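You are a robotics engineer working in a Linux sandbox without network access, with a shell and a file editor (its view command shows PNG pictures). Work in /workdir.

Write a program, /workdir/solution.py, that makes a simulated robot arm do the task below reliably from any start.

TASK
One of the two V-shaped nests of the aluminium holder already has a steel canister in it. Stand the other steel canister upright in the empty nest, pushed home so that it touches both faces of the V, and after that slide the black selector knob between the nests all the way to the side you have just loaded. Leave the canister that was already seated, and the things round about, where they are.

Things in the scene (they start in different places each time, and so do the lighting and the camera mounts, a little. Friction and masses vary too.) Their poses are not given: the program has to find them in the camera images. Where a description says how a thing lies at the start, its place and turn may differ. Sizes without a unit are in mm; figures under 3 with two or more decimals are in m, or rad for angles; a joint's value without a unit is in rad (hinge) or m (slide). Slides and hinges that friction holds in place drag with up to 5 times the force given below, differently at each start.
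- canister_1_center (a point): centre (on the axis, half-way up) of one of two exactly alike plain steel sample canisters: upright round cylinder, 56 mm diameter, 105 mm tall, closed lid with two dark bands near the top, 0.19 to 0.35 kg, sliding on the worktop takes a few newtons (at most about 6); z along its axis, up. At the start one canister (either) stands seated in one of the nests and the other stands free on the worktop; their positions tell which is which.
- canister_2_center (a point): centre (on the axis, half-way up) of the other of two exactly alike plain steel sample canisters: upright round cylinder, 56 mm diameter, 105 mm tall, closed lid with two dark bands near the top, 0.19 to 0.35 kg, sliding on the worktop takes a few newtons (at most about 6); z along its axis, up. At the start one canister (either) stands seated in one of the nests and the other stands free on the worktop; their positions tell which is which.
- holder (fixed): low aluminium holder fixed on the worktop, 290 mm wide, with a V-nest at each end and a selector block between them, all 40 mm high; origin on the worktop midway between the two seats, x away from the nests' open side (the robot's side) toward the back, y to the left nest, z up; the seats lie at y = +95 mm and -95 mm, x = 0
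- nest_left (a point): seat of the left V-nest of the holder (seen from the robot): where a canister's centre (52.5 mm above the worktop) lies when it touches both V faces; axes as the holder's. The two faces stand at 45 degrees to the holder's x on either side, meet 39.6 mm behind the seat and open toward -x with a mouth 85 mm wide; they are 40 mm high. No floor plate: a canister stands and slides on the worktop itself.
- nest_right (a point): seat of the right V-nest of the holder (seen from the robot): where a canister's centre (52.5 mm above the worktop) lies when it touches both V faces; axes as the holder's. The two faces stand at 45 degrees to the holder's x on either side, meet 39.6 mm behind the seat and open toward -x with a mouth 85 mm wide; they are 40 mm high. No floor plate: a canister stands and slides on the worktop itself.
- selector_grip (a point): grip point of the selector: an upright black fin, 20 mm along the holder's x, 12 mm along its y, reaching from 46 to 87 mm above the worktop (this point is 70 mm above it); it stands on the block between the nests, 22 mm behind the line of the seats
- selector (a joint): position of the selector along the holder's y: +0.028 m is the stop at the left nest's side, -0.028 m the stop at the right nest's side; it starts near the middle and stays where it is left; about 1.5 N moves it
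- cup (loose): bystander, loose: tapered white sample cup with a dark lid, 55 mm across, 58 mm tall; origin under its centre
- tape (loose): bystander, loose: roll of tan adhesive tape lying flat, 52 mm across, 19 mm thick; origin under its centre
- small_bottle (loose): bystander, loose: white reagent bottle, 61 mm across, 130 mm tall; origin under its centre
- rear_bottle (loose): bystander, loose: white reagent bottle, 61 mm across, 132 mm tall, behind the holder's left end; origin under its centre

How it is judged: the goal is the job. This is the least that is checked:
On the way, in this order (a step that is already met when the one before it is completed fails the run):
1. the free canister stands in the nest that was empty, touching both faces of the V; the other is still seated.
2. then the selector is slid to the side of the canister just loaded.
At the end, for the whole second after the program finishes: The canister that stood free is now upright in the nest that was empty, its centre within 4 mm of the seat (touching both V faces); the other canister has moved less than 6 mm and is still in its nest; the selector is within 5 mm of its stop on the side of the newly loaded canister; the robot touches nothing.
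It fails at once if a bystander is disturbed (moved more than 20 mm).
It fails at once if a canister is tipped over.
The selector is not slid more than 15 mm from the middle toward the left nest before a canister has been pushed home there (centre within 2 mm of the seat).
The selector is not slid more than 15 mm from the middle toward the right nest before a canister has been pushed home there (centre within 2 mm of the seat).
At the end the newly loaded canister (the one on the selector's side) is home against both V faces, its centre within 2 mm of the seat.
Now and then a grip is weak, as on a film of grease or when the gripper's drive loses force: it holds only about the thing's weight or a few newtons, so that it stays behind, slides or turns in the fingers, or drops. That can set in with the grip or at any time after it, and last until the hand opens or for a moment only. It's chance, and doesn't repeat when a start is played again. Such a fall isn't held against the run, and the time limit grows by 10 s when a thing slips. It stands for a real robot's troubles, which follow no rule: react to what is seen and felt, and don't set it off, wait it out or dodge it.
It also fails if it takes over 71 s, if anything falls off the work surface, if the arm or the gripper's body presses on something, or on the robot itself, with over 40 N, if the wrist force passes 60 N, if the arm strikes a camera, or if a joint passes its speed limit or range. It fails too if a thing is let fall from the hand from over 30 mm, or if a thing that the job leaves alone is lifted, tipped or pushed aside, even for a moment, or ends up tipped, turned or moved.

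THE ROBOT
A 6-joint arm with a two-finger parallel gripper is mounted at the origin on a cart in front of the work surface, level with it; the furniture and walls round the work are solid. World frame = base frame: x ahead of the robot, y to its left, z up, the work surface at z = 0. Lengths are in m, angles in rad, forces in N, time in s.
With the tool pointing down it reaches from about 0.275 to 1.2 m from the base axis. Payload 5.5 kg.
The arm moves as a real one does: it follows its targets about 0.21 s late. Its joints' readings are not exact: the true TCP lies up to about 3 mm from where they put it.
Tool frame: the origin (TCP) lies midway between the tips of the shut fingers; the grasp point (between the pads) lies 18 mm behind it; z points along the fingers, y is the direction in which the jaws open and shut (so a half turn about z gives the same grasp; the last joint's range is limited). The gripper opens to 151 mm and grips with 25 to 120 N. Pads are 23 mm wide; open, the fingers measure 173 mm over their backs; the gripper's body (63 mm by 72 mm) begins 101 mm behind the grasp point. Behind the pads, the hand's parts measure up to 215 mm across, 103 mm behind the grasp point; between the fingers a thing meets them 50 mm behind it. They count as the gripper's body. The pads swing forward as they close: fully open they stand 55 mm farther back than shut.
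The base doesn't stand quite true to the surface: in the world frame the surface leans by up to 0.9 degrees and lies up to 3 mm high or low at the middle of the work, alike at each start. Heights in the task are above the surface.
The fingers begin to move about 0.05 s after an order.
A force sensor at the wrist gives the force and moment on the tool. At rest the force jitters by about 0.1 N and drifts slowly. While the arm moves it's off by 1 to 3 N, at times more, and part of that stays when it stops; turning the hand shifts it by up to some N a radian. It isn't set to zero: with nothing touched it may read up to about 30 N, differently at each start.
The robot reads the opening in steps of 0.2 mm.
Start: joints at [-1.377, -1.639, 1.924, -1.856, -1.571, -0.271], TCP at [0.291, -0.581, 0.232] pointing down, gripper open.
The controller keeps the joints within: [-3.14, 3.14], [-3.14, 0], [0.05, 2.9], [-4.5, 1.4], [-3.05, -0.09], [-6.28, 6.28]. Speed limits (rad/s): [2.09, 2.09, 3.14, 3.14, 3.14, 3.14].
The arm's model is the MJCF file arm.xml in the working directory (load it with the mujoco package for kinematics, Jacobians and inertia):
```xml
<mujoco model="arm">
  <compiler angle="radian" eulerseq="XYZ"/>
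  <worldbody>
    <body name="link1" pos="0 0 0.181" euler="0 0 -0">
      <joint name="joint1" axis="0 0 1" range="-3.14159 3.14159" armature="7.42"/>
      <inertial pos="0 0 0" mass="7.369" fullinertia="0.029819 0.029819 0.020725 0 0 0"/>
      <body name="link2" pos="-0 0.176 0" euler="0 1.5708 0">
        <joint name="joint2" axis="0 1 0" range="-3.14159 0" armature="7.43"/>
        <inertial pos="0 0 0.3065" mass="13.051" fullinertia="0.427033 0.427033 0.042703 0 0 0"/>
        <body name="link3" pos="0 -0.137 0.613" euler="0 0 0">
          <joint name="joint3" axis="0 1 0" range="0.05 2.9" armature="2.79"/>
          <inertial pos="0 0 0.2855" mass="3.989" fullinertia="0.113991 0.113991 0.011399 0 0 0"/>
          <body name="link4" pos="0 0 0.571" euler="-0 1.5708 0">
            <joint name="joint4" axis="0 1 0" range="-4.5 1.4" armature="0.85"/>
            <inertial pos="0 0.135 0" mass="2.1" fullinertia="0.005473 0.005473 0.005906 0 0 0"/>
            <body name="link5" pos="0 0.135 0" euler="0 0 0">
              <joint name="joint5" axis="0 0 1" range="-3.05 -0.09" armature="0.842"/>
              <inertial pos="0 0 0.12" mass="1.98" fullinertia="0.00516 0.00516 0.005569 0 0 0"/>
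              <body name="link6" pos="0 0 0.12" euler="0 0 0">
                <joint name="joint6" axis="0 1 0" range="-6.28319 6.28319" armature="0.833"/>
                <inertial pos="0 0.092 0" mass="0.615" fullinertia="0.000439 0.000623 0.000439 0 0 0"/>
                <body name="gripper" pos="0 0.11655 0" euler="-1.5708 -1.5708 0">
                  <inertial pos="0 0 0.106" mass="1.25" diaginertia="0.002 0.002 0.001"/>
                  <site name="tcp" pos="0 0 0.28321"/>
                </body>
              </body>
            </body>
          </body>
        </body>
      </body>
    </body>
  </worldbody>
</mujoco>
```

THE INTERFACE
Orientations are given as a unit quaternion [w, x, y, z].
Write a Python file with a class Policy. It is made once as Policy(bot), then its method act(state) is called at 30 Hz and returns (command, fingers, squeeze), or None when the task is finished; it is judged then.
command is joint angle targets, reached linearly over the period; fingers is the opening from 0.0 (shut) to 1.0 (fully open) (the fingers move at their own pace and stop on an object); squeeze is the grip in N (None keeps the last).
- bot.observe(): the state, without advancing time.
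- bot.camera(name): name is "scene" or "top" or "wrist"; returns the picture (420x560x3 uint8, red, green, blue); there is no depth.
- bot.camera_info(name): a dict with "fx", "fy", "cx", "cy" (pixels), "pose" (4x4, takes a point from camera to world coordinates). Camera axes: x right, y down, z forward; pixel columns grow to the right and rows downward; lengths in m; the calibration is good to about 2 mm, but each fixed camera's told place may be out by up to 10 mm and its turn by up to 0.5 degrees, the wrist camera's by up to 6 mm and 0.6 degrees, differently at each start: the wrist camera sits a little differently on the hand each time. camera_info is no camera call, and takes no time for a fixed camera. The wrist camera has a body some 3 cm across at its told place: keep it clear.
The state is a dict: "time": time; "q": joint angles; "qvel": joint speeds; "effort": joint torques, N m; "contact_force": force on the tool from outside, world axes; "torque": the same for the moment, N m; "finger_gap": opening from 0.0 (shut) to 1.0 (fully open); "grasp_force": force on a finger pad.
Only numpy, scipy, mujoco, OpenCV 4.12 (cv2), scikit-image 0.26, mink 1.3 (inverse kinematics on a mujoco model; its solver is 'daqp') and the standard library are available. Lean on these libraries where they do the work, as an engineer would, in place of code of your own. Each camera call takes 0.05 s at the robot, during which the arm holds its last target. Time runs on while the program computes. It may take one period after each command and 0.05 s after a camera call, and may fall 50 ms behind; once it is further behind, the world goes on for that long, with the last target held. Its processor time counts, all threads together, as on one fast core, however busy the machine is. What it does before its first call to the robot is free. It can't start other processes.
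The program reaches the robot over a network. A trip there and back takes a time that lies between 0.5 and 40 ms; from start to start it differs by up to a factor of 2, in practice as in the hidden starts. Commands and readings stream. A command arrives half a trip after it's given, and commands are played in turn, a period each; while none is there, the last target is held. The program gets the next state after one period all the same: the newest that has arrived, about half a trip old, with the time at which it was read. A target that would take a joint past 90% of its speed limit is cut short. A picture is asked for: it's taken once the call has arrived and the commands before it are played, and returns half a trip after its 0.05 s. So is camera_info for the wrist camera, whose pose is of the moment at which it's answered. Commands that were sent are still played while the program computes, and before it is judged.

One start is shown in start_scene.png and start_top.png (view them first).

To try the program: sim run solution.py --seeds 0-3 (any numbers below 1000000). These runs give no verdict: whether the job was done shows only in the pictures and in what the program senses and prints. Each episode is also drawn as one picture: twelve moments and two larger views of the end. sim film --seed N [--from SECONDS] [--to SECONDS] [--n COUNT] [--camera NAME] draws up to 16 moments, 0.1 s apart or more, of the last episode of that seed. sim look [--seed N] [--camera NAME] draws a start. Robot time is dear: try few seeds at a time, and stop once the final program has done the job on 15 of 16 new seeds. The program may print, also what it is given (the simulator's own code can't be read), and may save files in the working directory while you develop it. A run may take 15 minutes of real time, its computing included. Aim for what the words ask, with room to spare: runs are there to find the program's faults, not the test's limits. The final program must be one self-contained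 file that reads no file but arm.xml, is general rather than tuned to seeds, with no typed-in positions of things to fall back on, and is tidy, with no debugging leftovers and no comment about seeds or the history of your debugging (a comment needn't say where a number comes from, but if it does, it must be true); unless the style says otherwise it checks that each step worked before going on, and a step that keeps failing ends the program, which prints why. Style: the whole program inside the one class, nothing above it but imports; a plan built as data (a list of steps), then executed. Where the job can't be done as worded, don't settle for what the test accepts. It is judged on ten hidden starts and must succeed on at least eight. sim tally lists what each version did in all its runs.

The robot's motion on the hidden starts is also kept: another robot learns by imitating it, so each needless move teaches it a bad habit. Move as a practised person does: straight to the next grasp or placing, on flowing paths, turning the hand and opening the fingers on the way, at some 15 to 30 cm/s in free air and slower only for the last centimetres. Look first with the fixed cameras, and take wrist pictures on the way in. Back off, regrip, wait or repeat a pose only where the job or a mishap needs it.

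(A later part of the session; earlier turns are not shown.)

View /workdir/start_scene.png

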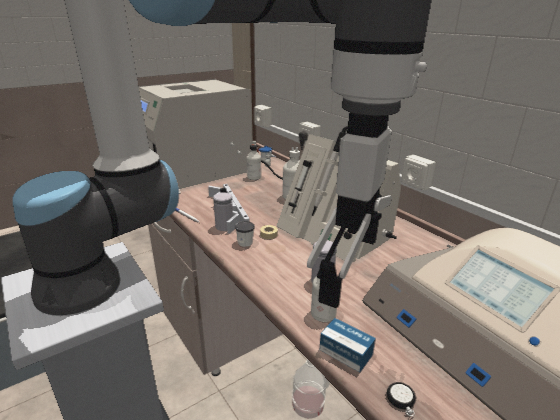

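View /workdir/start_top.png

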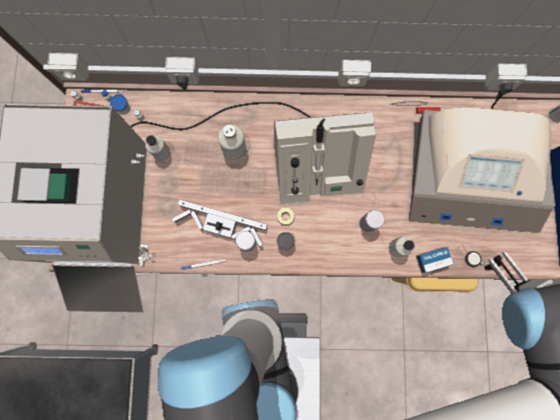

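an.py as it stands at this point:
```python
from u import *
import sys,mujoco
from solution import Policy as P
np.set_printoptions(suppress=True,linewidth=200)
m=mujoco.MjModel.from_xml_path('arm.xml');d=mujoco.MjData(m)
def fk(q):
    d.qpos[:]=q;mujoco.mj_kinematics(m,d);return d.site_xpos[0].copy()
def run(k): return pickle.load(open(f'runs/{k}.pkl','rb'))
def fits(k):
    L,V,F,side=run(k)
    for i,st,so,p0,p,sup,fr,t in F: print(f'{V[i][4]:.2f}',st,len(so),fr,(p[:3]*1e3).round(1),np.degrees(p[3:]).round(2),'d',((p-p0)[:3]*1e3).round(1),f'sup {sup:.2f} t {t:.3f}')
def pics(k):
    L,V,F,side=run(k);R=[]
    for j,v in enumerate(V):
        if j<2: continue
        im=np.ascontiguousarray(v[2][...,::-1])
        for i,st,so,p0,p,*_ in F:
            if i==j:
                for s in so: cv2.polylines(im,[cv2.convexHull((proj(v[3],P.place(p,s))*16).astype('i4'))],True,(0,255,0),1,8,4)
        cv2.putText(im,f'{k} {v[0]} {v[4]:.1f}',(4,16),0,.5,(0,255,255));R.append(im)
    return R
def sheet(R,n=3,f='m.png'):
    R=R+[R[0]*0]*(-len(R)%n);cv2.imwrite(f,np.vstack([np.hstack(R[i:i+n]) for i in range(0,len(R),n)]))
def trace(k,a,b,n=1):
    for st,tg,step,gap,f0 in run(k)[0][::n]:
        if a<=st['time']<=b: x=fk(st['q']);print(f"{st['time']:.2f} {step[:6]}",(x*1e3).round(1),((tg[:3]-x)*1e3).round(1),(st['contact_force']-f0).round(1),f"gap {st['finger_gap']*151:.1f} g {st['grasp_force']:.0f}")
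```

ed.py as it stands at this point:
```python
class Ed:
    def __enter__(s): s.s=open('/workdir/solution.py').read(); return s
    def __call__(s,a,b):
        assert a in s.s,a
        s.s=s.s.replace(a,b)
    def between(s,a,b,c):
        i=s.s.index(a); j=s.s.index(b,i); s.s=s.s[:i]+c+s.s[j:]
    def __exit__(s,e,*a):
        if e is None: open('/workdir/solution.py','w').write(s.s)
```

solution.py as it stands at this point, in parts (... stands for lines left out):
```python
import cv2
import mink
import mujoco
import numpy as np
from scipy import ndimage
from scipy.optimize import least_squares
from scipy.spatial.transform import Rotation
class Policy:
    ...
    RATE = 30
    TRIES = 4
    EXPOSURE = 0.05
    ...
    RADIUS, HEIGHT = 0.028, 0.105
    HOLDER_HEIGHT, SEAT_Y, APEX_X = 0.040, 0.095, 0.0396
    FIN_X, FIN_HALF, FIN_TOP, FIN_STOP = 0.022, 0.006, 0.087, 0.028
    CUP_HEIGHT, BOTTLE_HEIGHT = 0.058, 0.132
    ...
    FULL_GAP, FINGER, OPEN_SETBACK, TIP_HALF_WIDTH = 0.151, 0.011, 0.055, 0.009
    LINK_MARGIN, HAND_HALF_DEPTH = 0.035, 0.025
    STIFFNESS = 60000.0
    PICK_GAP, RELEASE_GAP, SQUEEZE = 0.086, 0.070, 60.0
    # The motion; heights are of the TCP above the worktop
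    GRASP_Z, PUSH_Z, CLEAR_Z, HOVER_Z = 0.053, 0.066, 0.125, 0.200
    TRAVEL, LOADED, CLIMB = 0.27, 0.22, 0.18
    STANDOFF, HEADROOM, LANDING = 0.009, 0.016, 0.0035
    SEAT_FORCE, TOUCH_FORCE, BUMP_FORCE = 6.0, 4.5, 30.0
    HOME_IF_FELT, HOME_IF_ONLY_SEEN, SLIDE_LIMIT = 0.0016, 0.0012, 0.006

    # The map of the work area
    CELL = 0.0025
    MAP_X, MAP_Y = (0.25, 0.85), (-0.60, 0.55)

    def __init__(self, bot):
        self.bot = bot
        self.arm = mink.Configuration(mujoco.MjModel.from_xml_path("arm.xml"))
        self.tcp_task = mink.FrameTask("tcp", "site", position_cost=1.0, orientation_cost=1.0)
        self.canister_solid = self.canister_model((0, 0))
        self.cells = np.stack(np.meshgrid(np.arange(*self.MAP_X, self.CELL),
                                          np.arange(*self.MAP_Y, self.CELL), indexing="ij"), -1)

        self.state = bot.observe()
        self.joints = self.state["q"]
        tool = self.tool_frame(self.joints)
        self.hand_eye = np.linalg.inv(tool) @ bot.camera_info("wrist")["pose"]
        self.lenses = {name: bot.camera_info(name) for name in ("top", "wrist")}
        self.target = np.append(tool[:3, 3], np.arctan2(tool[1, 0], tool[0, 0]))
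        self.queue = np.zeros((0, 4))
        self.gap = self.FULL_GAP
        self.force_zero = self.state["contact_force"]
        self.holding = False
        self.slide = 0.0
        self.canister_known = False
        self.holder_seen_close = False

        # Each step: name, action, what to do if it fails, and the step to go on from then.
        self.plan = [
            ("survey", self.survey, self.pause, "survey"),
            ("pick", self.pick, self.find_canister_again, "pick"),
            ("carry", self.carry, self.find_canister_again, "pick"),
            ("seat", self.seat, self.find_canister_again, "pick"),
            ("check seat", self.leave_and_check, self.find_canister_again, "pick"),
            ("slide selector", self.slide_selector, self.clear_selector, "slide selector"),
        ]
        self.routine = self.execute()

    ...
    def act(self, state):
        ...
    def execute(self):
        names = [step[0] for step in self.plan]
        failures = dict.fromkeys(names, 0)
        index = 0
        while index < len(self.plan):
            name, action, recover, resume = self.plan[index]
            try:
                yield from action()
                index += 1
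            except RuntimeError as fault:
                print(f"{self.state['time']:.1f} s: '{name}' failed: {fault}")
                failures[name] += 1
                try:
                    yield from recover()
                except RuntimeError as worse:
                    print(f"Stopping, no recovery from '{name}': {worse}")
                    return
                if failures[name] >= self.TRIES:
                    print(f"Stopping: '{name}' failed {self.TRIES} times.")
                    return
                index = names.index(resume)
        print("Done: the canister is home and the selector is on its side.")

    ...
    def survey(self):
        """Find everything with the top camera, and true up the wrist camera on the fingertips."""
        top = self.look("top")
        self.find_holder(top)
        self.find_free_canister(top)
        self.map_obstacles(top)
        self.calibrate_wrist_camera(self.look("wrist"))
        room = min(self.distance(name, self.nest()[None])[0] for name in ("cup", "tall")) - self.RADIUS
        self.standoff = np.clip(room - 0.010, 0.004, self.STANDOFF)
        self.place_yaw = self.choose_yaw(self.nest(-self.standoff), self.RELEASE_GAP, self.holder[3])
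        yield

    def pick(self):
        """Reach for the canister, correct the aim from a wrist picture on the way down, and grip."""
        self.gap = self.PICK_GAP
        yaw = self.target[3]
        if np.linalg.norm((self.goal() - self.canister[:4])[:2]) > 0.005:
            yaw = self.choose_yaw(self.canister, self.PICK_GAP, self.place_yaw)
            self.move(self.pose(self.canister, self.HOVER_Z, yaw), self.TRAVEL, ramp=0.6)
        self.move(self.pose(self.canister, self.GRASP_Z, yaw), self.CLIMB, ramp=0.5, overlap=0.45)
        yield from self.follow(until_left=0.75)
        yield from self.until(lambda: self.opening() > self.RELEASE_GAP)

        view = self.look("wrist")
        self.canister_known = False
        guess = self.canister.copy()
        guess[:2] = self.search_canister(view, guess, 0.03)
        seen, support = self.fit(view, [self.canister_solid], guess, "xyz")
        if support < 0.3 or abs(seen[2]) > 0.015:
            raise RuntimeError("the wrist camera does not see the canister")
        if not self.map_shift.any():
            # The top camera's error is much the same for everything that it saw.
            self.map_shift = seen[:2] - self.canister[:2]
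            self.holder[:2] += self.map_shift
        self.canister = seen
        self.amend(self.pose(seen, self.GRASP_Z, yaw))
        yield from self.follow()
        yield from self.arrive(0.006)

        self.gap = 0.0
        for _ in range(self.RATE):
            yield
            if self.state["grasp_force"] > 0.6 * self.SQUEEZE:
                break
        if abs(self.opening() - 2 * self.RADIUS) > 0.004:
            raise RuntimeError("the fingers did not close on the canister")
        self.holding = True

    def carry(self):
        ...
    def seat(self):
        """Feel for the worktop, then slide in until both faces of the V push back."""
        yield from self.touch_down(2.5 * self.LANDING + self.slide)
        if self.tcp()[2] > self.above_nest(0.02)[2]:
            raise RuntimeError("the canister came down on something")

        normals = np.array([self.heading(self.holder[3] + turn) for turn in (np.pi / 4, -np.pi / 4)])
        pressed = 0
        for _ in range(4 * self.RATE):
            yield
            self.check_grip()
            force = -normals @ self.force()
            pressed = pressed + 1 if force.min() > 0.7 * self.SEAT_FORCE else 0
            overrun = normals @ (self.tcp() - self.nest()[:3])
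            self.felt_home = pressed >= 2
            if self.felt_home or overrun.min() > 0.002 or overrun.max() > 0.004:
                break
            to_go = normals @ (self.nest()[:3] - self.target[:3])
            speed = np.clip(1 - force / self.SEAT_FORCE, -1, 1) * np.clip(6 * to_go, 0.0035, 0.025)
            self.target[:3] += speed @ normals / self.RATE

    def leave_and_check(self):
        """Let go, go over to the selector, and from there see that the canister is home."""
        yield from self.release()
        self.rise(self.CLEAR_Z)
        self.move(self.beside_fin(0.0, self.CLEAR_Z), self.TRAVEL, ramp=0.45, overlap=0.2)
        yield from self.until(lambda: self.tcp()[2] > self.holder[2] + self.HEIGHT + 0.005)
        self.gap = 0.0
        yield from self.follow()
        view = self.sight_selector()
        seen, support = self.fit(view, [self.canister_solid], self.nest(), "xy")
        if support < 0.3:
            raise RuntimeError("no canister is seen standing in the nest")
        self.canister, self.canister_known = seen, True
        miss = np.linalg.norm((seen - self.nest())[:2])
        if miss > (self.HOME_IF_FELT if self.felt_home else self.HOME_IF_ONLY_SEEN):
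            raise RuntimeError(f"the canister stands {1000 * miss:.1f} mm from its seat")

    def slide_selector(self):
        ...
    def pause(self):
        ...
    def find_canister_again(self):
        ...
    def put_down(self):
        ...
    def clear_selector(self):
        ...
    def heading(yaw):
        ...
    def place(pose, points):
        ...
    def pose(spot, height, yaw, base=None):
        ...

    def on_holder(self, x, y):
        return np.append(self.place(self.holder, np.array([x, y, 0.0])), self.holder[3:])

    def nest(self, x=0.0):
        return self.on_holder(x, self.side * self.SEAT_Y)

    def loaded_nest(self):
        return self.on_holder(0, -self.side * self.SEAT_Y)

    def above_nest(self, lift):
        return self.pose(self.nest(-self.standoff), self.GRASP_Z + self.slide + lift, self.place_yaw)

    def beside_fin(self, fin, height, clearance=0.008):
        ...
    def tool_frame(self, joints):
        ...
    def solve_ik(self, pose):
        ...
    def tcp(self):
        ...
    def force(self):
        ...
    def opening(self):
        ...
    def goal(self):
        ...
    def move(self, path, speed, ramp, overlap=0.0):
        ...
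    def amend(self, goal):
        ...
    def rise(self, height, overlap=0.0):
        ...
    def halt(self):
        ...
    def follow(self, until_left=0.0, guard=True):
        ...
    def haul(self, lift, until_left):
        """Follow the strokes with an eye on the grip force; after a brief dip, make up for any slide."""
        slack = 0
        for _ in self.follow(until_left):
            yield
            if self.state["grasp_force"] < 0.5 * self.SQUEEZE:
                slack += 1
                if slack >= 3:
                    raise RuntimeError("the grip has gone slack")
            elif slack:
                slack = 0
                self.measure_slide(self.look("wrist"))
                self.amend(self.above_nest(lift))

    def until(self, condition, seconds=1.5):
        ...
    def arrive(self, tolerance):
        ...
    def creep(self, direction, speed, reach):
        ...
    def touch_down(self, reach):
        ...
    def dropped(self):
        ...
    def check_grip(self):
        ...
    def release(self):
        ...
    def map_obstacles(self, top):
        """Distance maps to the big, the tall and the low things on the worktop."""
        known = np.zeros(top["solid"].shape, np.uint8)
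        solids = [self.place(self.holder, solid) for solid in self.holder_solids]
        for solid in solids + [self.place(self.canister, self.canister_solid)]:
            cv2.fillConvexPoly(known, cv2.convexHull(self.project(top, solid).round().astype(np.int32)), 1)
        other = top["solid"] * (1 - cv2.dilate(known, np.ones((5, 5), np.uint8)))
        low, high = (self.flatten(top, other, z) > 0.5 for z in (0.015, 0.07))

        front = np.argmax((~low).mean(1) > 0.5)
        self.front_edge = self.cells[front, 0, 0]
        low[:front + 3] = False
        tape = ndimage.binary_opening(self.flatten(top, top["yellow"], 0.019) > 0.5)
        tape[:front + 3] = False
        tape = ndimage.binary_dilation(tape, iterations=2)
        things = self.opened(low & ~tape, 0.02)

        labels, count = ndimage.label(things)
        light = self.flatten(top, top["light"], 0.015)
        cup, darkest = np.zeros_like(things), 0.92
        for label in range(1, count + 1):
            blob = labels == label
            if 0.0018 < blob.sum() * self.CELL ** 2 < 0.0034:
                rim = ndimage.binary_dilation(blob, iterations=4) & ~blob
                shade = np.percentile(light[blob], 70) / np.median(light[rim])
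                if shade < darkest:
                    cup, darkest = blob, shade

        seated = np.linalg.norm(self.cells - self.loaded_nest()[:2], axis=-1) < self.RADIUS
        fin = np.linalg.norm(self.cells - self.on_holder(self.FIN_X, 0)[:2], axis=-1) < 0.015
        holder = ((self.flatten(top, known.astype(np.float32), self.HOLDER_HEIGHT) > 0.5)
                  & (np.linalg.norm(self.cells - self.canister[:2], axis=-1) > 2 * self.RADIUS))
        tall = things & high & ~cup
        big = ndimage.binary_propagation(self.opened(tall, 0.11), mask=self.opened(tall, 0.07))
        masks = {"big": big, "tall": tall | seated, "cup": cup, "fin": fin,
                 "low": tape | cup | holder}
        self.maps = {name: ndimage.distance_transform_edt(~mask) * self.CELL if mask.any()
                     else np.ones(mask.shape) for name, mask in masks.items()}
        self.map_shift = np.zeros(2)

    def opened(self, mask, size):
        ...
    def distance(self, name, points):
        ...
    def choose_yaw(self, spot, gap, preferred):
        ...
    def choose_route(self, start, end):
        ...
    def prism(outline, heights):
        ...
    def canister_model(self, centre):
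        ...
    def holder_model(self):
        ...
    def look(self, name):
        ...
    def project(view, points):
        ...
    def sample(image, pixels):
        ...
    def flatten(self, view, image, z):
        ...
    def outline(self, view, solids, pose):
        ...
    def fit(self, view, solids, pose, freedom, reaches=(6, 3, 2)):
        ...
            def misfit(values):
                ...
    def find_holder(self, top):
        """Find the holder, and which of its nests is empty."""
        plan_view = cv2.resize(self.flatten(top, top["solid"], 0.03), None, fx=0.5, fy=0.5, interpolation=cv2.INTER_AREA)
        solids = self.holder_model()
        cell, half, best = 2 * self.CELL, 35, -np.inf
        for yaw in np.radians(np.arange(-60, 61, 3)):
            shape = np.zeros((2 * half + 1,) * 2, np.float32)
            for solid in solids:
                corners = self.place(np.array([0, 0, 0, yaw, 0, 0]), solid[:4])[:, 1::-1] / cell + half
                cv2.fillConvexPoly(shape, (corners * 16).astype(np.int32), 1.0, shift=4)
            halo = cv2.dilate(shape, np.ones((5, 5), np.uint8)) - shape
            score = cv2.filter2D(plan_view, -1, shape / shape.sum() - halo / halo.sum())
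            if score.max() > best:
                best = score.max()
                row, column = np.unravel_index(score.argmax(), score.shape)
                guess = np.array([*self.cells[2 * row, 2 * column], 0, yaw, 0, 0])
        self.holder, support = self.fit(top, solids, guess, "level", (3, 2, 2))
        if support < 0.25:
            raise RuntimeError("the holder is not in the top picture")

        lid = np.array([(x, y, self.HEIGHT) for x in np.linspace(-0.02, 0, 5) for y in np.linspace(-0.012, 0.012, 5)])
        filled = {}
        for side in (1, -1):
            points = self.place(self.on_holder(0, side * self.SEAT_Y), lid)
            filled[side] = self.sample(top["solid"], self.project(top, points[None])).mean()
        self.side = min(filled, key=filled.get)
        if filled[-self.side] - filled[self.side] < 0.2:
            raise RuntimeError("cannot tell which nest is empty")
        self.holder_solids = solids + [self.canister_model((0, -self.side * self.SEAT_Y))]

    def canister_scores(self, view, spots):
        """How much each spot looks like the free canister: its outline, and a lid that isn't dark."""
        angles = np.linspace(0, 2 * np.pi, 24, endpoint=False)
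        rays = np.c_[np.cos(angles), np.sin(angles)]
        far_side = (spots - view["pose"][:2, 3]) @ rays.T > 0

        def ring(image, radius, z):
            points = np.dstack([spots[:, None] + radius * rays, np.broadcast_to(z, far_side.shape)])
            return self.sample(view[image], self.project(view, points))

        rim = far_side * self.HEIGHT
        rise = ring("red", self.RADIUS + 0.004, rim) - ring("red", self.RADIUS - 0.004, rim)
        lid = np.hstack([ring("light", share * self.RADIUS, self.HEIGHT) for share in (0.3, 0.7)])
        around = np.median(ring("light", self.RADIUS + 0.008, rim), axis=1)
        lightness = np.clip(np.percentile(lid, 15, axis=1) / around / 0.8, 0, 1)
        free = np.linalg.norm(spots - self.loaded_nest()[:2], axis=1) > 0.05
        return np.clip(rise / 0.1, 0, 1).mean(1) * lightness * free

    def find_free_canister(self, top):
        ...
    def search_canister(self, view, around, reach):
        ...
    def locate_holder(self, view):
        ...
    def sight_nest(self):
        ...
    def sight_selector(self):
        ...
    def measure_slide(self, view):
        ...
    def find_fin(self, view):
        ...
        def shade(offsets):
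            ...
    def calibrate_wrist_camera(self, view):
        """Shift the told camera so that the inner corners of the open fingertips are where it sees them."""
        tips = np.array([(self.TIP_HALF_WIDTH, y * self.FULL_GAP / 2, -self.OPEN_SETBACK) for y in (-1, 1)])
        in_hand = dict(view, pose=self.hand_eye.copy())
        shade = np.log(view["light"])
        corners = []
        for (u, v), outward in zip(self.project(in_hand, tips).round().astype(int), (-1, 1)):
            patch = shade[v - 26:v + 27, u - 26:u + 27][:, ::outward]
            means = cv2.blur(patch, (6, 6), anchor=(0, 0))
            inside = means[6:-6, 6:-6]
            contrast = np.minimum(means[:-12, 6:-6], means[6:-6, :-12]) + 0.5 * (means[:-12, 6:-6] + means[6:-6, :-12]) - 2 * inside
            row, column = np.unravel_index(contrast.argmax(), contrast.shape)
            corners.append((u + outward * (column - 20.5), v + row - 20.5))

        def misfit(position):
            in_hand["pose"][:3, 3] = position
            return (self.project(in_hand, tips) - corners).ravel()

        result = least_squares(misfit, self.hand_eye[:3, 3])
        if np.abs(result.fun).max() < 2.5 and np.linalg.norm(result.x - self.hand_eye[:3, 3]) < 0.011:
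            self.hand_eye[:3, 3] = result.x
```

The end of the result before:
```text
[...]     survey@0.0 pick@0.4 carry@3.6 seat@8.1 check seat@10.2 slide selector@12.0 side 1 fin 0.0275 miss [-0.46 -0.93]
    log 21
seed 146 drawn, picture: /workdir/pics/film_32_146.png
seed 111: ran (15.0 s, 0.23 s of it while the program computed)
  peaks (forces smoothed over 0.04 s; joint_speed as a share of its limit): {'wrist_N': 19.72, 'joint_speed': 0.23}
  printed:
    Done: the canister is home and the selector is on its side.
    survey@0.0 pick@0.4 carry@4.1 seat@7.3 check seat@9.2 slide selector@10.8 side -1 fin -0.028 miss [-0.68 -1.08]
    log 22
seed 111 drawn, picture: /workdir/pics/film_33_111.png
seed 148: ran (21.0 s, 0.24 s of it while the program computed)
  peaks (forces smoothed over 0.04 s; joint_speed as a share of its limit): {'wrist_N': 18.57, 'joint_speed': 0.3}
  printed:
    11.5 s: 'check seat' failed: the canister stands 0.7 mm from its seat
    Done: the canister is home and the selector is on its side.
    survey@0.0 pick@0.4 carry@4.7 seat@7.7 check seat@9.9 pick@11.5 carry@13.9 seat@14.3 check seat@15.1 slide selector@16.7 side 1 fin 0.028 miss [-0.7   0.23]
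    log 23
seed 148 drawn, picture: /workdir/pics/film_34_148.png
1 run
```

```bash
cd /workdir; sim film --seed 155 --from 6.2 --to 7.4 --n 8 --camera wrist; sim film --seed 155 --from 6.2 --to 7.4 --n 8 --camera scene; python - <<'E'
exec(open('off.py').read().split('R=[]')[0])
for k in range(68):
    p=Policy(Bot(D[k]));next(p.survey())
    r=p.distance('cup',p.nest()[None])[0]-.028; r2=p.distance('cup',p.nest(-p.standoff)[None])[0]-.028
    if r<.04: print(k,r,r2,p.standoff, p.distance('cup',p.canister[None])[0]-.028)
E
python -c "
from an import *
fits(22);trace(22,8.3,9.4,2)"
```

View /workdir/pics/film_31_155.png

```text
picture: /workdir/pics/part_1_155.png
picture: /workdir/pics/part_2_155.png
26 0.0391158756742761 0.034884408547048384 0.009 0.18425280258386595
63 -0.015586601901959754 -0.01958480612599899 0.004 0.2854465244540412
0.10 survey 6 level [473.  145.1   0. ] [16.83  0.    0.  ] d [3.  0.1 0. ] sup 0.69 t 0.016
0.10 survey 1 xy [ 502.1 -307.8    0. ] [0. 0. 0.] d [ 2.1 -0.3  0. ] sup 1.00 t 0.008
3.01 pick 1 xyz [ 501.8 -294.1    5.4] [0. 0. 0.] d [2.7 1.8 5.4] sup 0.92 t 0.012
4.92 carry 1 xyz [ 501.  -294.1   65. ] [0. 0. 0.] d [-0.6 -0.8 -1.3] sup 0.72 t 0.004
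6.65 carry 7 all [469.1 157.8  -1.7] [17.19 -0.92  0.1 ] d [-3.6 -1.1 -1.7] sup 0.61 t 0.038
6.65 carry 1 xyz [476.9  10.2  73.3] [0. 0. 0.] d [-0.9 -0.9 -1.4] sup 0.64 t 0.008
7.26 carry 7 all [468.8 157.5  -1.6] [17.16 -0.9   0.07] d [-0.2 -0.3  0.1] sup 0.66 t 0.016
7.26 carry 1 xyz [487.6  62.6  68.2] [0. 0. 0.] d [-0.9 -0.9 -1.6] sup 0.63 t 0.004
10.82 check seat 7 all [468.1 156.7  -1.5] [17.08 -0.4  -0.04] d [-0.7 -0.8  0.1] sup 0.60 t 0.018
10.82 check seat 1 xy [495.1  65.1  -1.4] [17.08 -0.4  -0.04] d [-0.9 -0.8  0. ] sup 0.60 t 0.008
13.69 slide selector 7 all [467.9 157.   -1.5] [17.09 -0.25  0.09] d [-0.2  0.3 -0. ] sup 0.56 t 0.019
8.36 seat [488.9  64.1  55.4] [3.5 1.4 0.4] [-1.  -1.   6.7] gap 54.3 g 63
8.43 seat [489.2  64.3  55.4] [4.6 1.5 0.3] [-1.3 -0.7  3.6] gap 54.3 g 63
8.49 seat [490.   64.8  55.5] [4.8 1.3 0.3] [-0.4 -0.6  1.5] gap 54.3 g 63
8.56 seat [491.2  65.1  55.5] [4.3 1.1 0.2] [-0.4 -0.4  0.6] gap 54.3 g 63
8.62 seat [492.4  65.5  55.6] [3.6 0.9 0.2] [-0.5 -0.3  0.2] gap 54.3 g 63
8.69 seat [493.5  65.8  55.6] [2.8 0.7 0.2] [-0.5 -0.5  0.2] gap 54.3 g 63
8.76 seat [494.4  66.   55.6] [2.2 0.5 0.2] [-0.2 -0.3  0.6] gap 54.3 g 63
8.82 seat [495.1  66.2  55.6] [1.8 0.4 0.2] [-0.2 -0.3  0.3] gap 54.3 g 63
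8.89 seat [495.6  66.4  55.6] [1.6 0.4 0.2] [-0.6 -0.4  0.3] gap 54.3 g 63
8.96 seat [496.   66.5  55.6] [1.5 0.3 0.2] [-0.7 -0.3  0.4] gap 54.3 g 63
9.03 seat [496.4  66.6  55.6] [1.4 0.3 0.2] [-2.1 -0.1  2.4] gap 54.3 g 63
9.09 seat [496.6  66.7  55.6] [1.3 0.3 0.2] [-6.2  0.3  7.9] gap 54.3 g 63
9.16 seat [496.8  66.8  55.6] [1.1 0.3 0.1] [-9.4  0.7 11.9] gap 54.3 g 64
9.22 check  [496.9  66.9  55.6] [0.9 0.3 0.1] [-11.5   1.   14.7] gap 54.3 g 64
9.29 check  [497.   67.1  55.6] [0.8 0.1 0.1] [-12.6   1.2  15.6] gap 54.3 g 64
9.36 check  [497.4  67.1  55.6] [0.3 0.1 0.2] [-0.3 -0.5  2.6] gap 63.4 g 0
```

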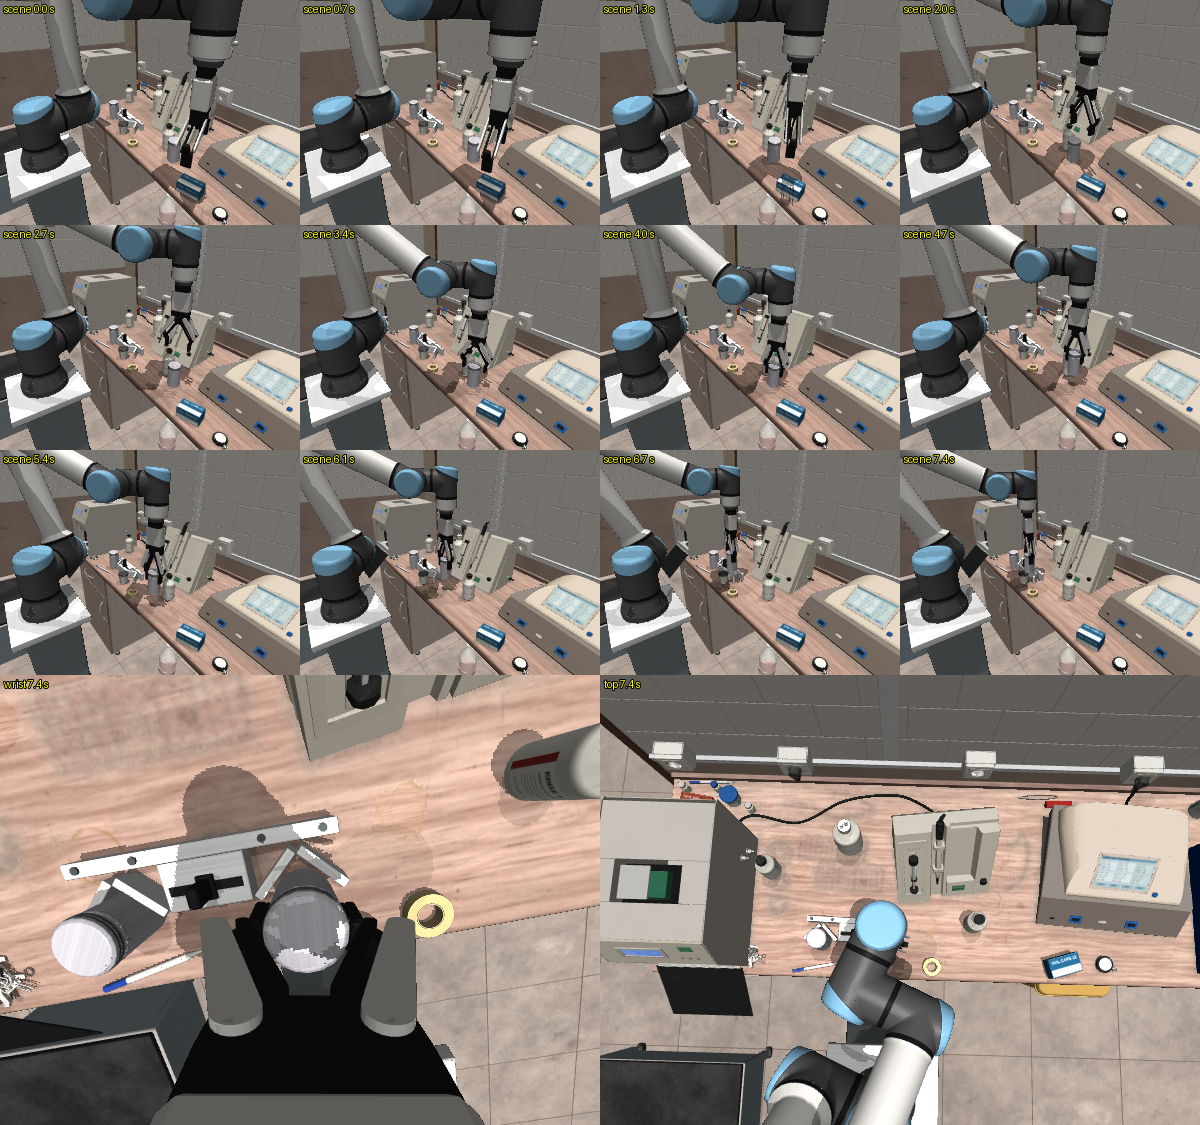

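```bash
cd /workdir; python - <<'E'
exec(open('off.py').read().split('R=[]')[0])
p=Policy(Bot(D[63]));next(p.survey());img,info=D[63]['top']
X,Y=np.meshgrid(np.arange(.1,-.13,-.0004),np.arange(.17,-.2,-.0004),indexing='ij')
uv=proj(info,p.place(p.holder,np.stack([X,Y,0*X+.058],-1))).astype('f4');im=cv2.remap(img[...,::-1],uv,None,cv2.INTER_CUBIC)
cv2.circle(im,(int(.265/.0004),250),70,(0,255,0),1)
cv2.imwrite('m.png',im)
E
```

View /workdir/m.png

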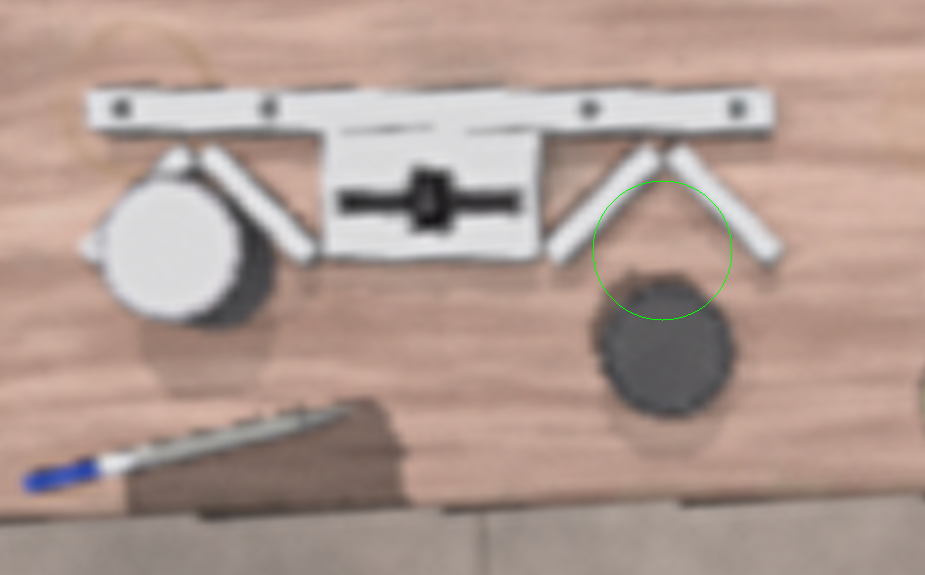

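```bash
cd /workdir; python - <<'E'
from ed import Ed
with Ed() as r:
    r('''        self.standoff = np.clip(room - 0.010, 0.004, self.STANDOFF)
''','''        if room < self.LEAST_STANDOFF:
            raise RuntimeError("something that must stay where it is blocks the empty nest")
        self.standoff = np.clip(room - 0.008, self.LEAST_STANDOFF, self.STANDOFF)
''')
    r("            pressed = pressed + 1 if force.min() > 0.7 * self.SEAT_FORCE else 0\n",
      "            # Friction on one face also pushes back along the other's normal, but by much less.\n"
      "            pressed = pressed + 1 if force.min() > 0.7 * max(self.SEAT_FORCE, force.max()) else 0\n")
    r('< 0.5 * self.SQUEEZE:','< 0.65 * self.SQUEEZE:')
    r('> 0.6 * self.SQUEEZE:','> 0.7 * self.SQUEEZE:')
    r.between("    RATE = 30","    # The map of the work",'''    RATE = 30
    TRIES = 4
    EXPOSURE = 0.05  # from the taking of a picture to the state that follows it

    # The things
    RADIUS, HEIGHT = 0.028, 0.105
    HOLDER_HEIGHT, SEAT_Y, APEX_X = 0.040, 0.095, 0.0396
    FIN_X, FIN_HALF, FIN_TOP, FIN_STOP = 0.022, 0.006, 0.087, 0.028
    CUP_HEIGHT, BOTTLE_HEIGHT = 0.058, 0.132

    # The hand
    FULL_GAP, FINGER, OPEN_SETBACK, TIP_HALF_WIDTH = 0.151, 0.011, 0.055, 0.009
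    LINK_MARGIN, HAND_HALF_DEPTH = 0.035, 0.025  # the linkage, beyond a pad and either side of the jaws' plane
    PICK_GAP, RELEASE_GAP, SQUEEZE = 0.086, 0.070, 40.0
    STIFFNESS = 60000.0  # N/m, pressing a canister on the worktop

    # The motion
    GRASP_Z, PUSH_Z, CLEAR_Z, HOVER_Z = 0.053, 0.066, 0.125, 0.200  # TCP above the worktop
    TRAVEL, LOADED, CLIMB = 0.27, 0.22, 0.18  # m/s
    STANDOFF, LEAST_STANDOFF = 0.009, 0.003  # the canister lands this far short of the seat
    HEADROOM, LANDING = 0.016, 0.0035  # its gap over things on the way, and where the descent slows
    SEAT_FORCE, TOUCH_FORCE, BUMP_FORCE = 6.0, 4.5, 30.0
    HOME_IF_FELT, HOME_IF_ONLY_SEEN, SLIDE_LIMIT = 0.0016, 0.0012, 0.006

''')
    r("        self.canister_known = False\n        self.holder_seen_close = False\n","        self.canister_known = False\n        self.holder_seen_close = False\n        self.felt_home = False\n")
    r('''        print("Done: the canister is home and the selector is on its side.")''',
'''        print(f"Done: the canister is seen {1000 * self.miss:.1f} mm from its seat, "
              f"the selector at {1000 * self.fin:+.1f} mm.")''')
    r("        miss = np.linalg.norm((seen","        self.miss = np.linalg.norm((seen"); r("if miss > (","if self.miss > ("); r("{1000 * miss:.1f}","{1000 * self.miss:.1f}")
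    r('''        plan_view = cv2.resize(self.flatten(top, top["solid"], 0.03), None, fx=0.5, fy=0.5, interpolation=cv2.INTER_AREA)''',
'''        plan_view = cv2.resize(self.flatten(top, top["solid"], 0.03), None, fx=0.5, fy=0.5,
                               interpolation=cv2.INTER_AREA)''')
    r('''            inside = means[6:-6, 6:-6]
            contrast = np.minimum(means[:-12, 6:-6], means[6:-6, :-12]) + 0.5 * (means[:-12, 6:-6] + means[6:-6, :-12]) - 2 * inside
''','''            inside, above, beside = means[6:-6, 6:-6], means[:-12, 6:-6], means[6:-6, :-12]
            contrast = np.minimum(above, beside) + 0.5 * (above + beside) - 2 * inside
''')
    r("(self.goal() - self.canister[:4])[:2]","self.goal()[:2] - self.canister[:2]")
    r('''        for _ in range(self.RATE):
            yield
            if self.state["grasp_force"] > 0.7 * self.SQUEEZE:
                break
''','''        yield from self.until(lambda: self.state["grasp_force"] > 0.7 * self.SQUEEZE, 0.7)
''')
    r("def loaded_nest","def other_nest"); r("self.loaded_nest","self.other_nest")
E
sed -n 335,470p solution.py; sim run solution.py --seeds 155; sim run solution.py --seeds 1000-1003
```

```text
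    # ---------------------------------------------------------------- moving and feeling

    def tool_frame(self, joints):
        self.arm.update(joints)
        return self.arm.get_transform_frame_to_world("tcp", "site").as_matrix()

    def solve_ik(self, pose):
        frame = np.eye(4)
        frame[:3, :3] = Rotation.from_euler("ZX", [pose[3], np.pi]).as_matrix()
        frame[:3, 3] = pose[:3]
        self.tcp_task.set_target(mink.SE3.from_matrix(frame))
        self.arm.update(self.joints)
        for _ in range(2):
            self.arm.integrate_inplace(mink.solve_ik(self.arm, [self.tcp_task], 1.0, "daqp", damping=1e-8), 1.0)
        return self.arm.q.copy()

    def tcp(self):
        return self.tool_frame(self.state["q"])[:3, 3]

    def force(self):
        return self.state["contact_force"] - self.force_zero

    def opening(self):
        return self.state["finger_gap"] * self.FULL_GAP

    def goal(self):
        return self.target + self.queue.sum(0)

    def move(self, path, speed, ramp, overlap=0.0):
        """Queue a stroke through path that sets in overlap seconds before the queued ones end."""
        path = np.vstack([self.goal(), path])
        arc = np.append(0, np.cumsum(np.linalg.norm(np.diff(path, axis=0) * [1, 1, 1, 0.2], axis=1)))
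        pace = np.convolve(np.ones(int(arc[-1] / speed * self.RATE) + 1), np.hanning(round(ramp * self.RATE) + 2)[1:-1])
        progress = np.append(0, np.cumsum(pace)) / pace.sum() * arc[-1]
        steps = np.diff([np.interp(progress, arc, axis) for axis in path.T]).T
        first = max(0, len(self.queue) - round(overlap * self.RATE))
        self.queue = np.pad(self.queue, ((0, max(0, first + len(steps) - len(self.queue))), (0, 0)))
        self.queue[first:first + len(steps)] += steps

    def amend(self, goal):
        """Bend the motion under way toward a better goal, starting now."""
        self.move(goal, 0.15, ramp=0.3, overlap=len(self.queue) / self.RATE)

    def rise(self, height, overlap=0.0):
        goal = self.goal()
        goal[2] = max(goal[2], self.holder[2] + height)
        self.move(goal, self.CLIMB, ramp=0.35, overlap=overlap)

    def halt(self):
        """Brake: drop the queued strokes and call the targets, which run ahead, back to the hand."""
        self.queue = self.queue[:0]
        pressing = np.linalg.norm(self.force()) > self.BUMP_FORCE / 2
        lead = self.target[:3] - self.tcp()
        lead[2] = max(lead[2], 0)
        self.target[:3] = self.tcp() + (0 if pressing else 0.5) * lead

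    def follow(self, until_left=0.0, guard=True):
        """Play the queued strokes until so many seconds of them are left."""
        while len(self.queue) > until_left * self.RATE:
            yield
            self.check_grip()
            if guard and np.linalg.norm(self.force()) > self.BUMP_FORCE:
                raise RuntimeError("the hand bumped into something")

    def haul(self, lift, until_left):
        """Follow the strokes with an eye on the grip force; after a brief dip, make up for any slide."""
        slack = 0
        for _ in self.follow(until_left):
            yield
            if self.state["grasp_force"] < 0.65 * self.SQUEEZE:
                slack += 1
                if slack >= 3:
                    raise RuntimeError("the grip has gone slack")
            elif slack:
                slack = 0
                self.measure_slide(self.look("wrist"))
                self.amend(self.above_nest(lift))

    def until(self, condition, seconds=1.5):
        for _ in range(round(seconds * self.RATE)):
            if condition():
                return
            yield

    def arrive(self, tolerance):
        yield from self.until(lambda: np.linalg.norm(self.tcp() - self.target[:3]) < tolerance, 0.6)

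    def creep(self, direction, speed, reach):
        """Edge along a direction until a force opposes it, or for reach at the most."""
        for _ in range(round(reach / speed * self.RATE)):
            if -direction @ self.force() > self.TOUCH_FORCE:
                return
            self.target[:3] += direction * speed / self.RATE
            yield

    def touch_down(self, reach):
        """Finish the descent under way, stopping at the first touch, and take the load off."""
        self.force_zero = self.state["contact_force"]
        while len(self.queue) and self.force()[2] < self.TOUCH_FORCE:
            yield
            self.check_grip()
        self.queue = self.queue[:0]
        if self.force()[2] < self.TOUCH_FORCE:
            self.force_zero = self.state["contact_force"]
            yield from self.creep(np.array([0, 0, -1.0]), 0.008, reach)
        self.target[2] = self.tcp()[2] + 0.00025 + np.clip(self.force()[2], 0, 20) / self.STIFFNESS

    def dropped(self):
        return self.opening() < 2 * self.RADIUS - 0.006

    def check_grip(self):
        if self.holding and self.dropped():
            raise RuntimeError("the canister slipped out of the fingers")

    def release(self):
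        self.holding = False
        self.gap = max(self.gap, self.RELEASE_GAP)
        yield from self.until(lambda: self.dropped() or self.opening() > 2 * self.RADIUS + 0.006)

    # ---------------------------------------------------------------- keeping clear

    def map_obstacles(self, top):
        """Distance maps to the big, the tall and the low things on the worktop."""
        known = np.zeros(top["solid"].shape, np.uint8)
        solids = [self.place(self.holder, solid) for solid in self.holder_solids]
        for solid in solids + [self.place(self.canister, self.canister_solid)]:
            cv2.fillConvexPoly(known, cv2.convexHull(self.project(top, solid).round().astype(np.int32)), 1)
        other = top["solid"] * (1 - cv2.dilate(known, np.ones((5, 5), np.uint8)))
        low, high = (self.flatten(top, other, z) > 0.5 for z in (0.015, 0.07))

        front = np.argmax((~low).mean(1) > 0.5)
        self.front_edge = self.cells[front, 0, 0]
        low[:front + 3] = False
        tape = ndimage.binary_opening(self.flatten(top, top["yellow"], 0.019) > 0.5)
        tape[:front + 3] = False
        tape = ndimage.binary_dilation(tape, iterations=2)
seed 155: ran (3.83 s, 0.76 s of it while the program computed)
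  peaks (forces smoothed over 0.04 s; joint_speed as a share of its limit): {'wrist_N': 0.03, 'joint_speed': 0.0}
  printed:
    0.4 s: 'survey' failed: something that must stay where it is blocks the empty nest
    1.0 s: 'survey' failed: something that must stay where it is blocks the empty nest
    1.6 s: 'survey' failed: something that must stay where it is blocks the empty nest
    2.2 s: 'survey' failed: something that must stay where it is blocks the empty nest
    Stopping: 'survey' failed 4 times.
seed 155 drawn, picture: /workdir/pics/film_35_155.png
1 run
seed 1000: ran (15.63 s, 0.21 s of it while the program computed)
  peaks (forces smoothed over 0.04 s; joint_speed as a share of its limit): {'wrist_N': 16.1, 'joint_speed': 0.3}
  printed:
    Done: the canister is seen 0.6 mm from its seat, the selector at +27.5 mm.
seed 1001: ran (16.26 s, 0.33 s of it while the program computed)
  peaks (forces smoothed over 0.04 s; joint_speed as a share of its limit): {'wrist_N': 17.44, 'joint_speed': 0.25}
  printed:
    Done: the canister is seen 0.8 mm from its seat, the selector at +28.0 mm.
seed 1002: ran (15.67 s, 0.33 s of it while the program computed)
  peaks (forces smoothed over 0.04 s; joint_speed as a share of its limit): {'wrist_N': 20.66, 'joint_speed': 0.23}
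  printed:
    Done: the canister is seen 0.9 mm from its seat, the selector at -27.5 mm.
seed 1003: ran (16.04 s, 0.22 s of it while the program computed)
  peaks (forces smoothed over 0.04 s; joint_speed as a share of its limit): {'wrist_N': 20.14, 'joint_speed': 0.23}
  printed:
    Done: the canister is seen 0.8 mm from its seat, the selector at +27.5 mm.
seed 1000 drawn, picture: /workdir/pics/film_39_1000.png
seed 1001 drawn, picture: /workdir/pics/film_39_1001.png
seed 1002 drawn, picture: /workdir/pics/film_39_1002.png
seed 1003 drawn, picture: /workdir/pics/film_39_1003.png
4 run
```

```bash
cd /workdir; python - <<'E'
from ed import Ed
with Ed() as r:
    r('''        tape = ndimage.binary_dilation(tape, iterations=2)
        things = self.opened(low & ~tape, 0.02)''','''        round_tape = ndimage.binary_dilation(tape, iterations=2)
        things = self.opened(low & ~round_tape, 0.02)''')
    r('''"cup": cup, "fin": fin,
                 "low": tape | cup | holder}''','''"cup": cup, "tape": tape, "fin": fin,
                 "low": round_tape | cup | holder}''')
    r("round_tape","tape_area")
    r('''self.nest()[None])[0] for name in ("cup", "tall")) - self.RADIUS''','''self.nest()[None])[0] for name in ("cup", "tape", "tall")) - self.RADIUS''')
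    r('"""Distance maps to the big, the tall and the low things on the worktop."""','"""Distance maps to each kind of thing on the worktop; what is not recognised counts as tall."""')
exec(open('off.py').read().split('R=[]')[0])
o=[]
for k in range(68):
    p=Policy(Bot(D[k]))
    try: next(p.survey())
    except RuntimeError as e: print(k,e)
    o.append([p.distance(n,p.nest()[None])[0]-.028 for n in('cup','tape','tall')])
print(np.sort(o,0)[:5].round(3))
E
awk 'length>120' solution.py; sim run solution.py --seeds 2000-2007 | grep -v drawn
```

```text
63 something that must stay where it is blocks the empty nest
[[-0.016  0.054  0.031]
 [ 0.039  0.06   0.047]
 [ 0.045  0.061  0.053]
 [ 0.047  0.064  0.054]
 [ 0.052  0.069  0.057]]
seed 2000: ran (16.83 s, 0.23 s of it while the program computed)
  peaks (forces smoothed over 0.04 s; joint_speed as a share of its limit): {'wrist_N': 24.44, 'joint_speed': 0.24}
  printed:
    Done: the canister is seen 0.8 mm from its seat, the selector at +28.0 mm.
seed 2001: ran (17.23 s, 0.21 s of it while the program computed)
  peaks (forces smoothed over 0.04 s; joint_speed as a share of its limit): {'wrist_N': 15.6, 'joint_speed': 0.24}
  printed:
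    Done: the canister is seen 0.6 mm from its seat, the selector at +27.5 mm.
seed 2002: ran (15.36 s, 0.24 s of it while the program computed)
  peaks (forces smoothed over 0.04 s; joint_speed as a share of its limit): {'wrist_N': 21.55, 'joint_speed': 0.24}
  printed:
    Done: the canister is seen 1.1 mm from its seat, the selector at -28.0 mm.
seed 2003: ran (15.32 s, 0.24 s of it while the program computed)
  peaks (forces smoothed over 0.04 s; joint_speed as a share of its limit): {'wrist_N': 16.32, 'joint_speed': 0.27}
  printed:
    Done: the canister is seen 1.5 mm from its seat, the selector at -27.5 mm.
seed 2004: ran (14.99 s, 0.19 s of it while the program computed)
  peaks (forces smoothed over 0.04 s; joint_speed as a share of its limit): {'wrist_N': 20.53, 'joint_speed': 0.25}
  printed:
    Done: the canister is seen 0.7 mm from its seat, the selector at -28.0 mm.
seed 2005: ran (16.56 s, 0.24 s of it while the program computed)
  peaks (forces smoothed over 0.04 s; joint_speed as a share of its limit): {'wrist_N': 21.92, 'joint_speed': 0.24}
  printed:
    Done: the canister is seen 0.9 mm from its seat, the selector at +28.0 mm.
seed 2006: ran (22.53 s, 0.17 s of it while the program computed)
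  peaks (forces smoothed over 0.04 s; joint_speed as a share of its limit): {'wrist_N': 25.24, 'joint_speed': 0.22}
  printed:
    11.4 s: 'check seat' failed: the canister stands 2.3 mm from its seat
    Done: the canister is seen 1.1 mm from its seat, the selector at -28.0 mm.
seed 2007: ran (16.02 s, 0.2 s of it while the program computed)
  peaks (forces smoothed over 0.04 s; joint_speed as a share of its limit): {'wrist_N': 17.71, 'joint_speed': 0.3}
  printed:
    Done: the canister is seen 0.7 mm from its seat, the selector at +27.5 mm.
8 run
```

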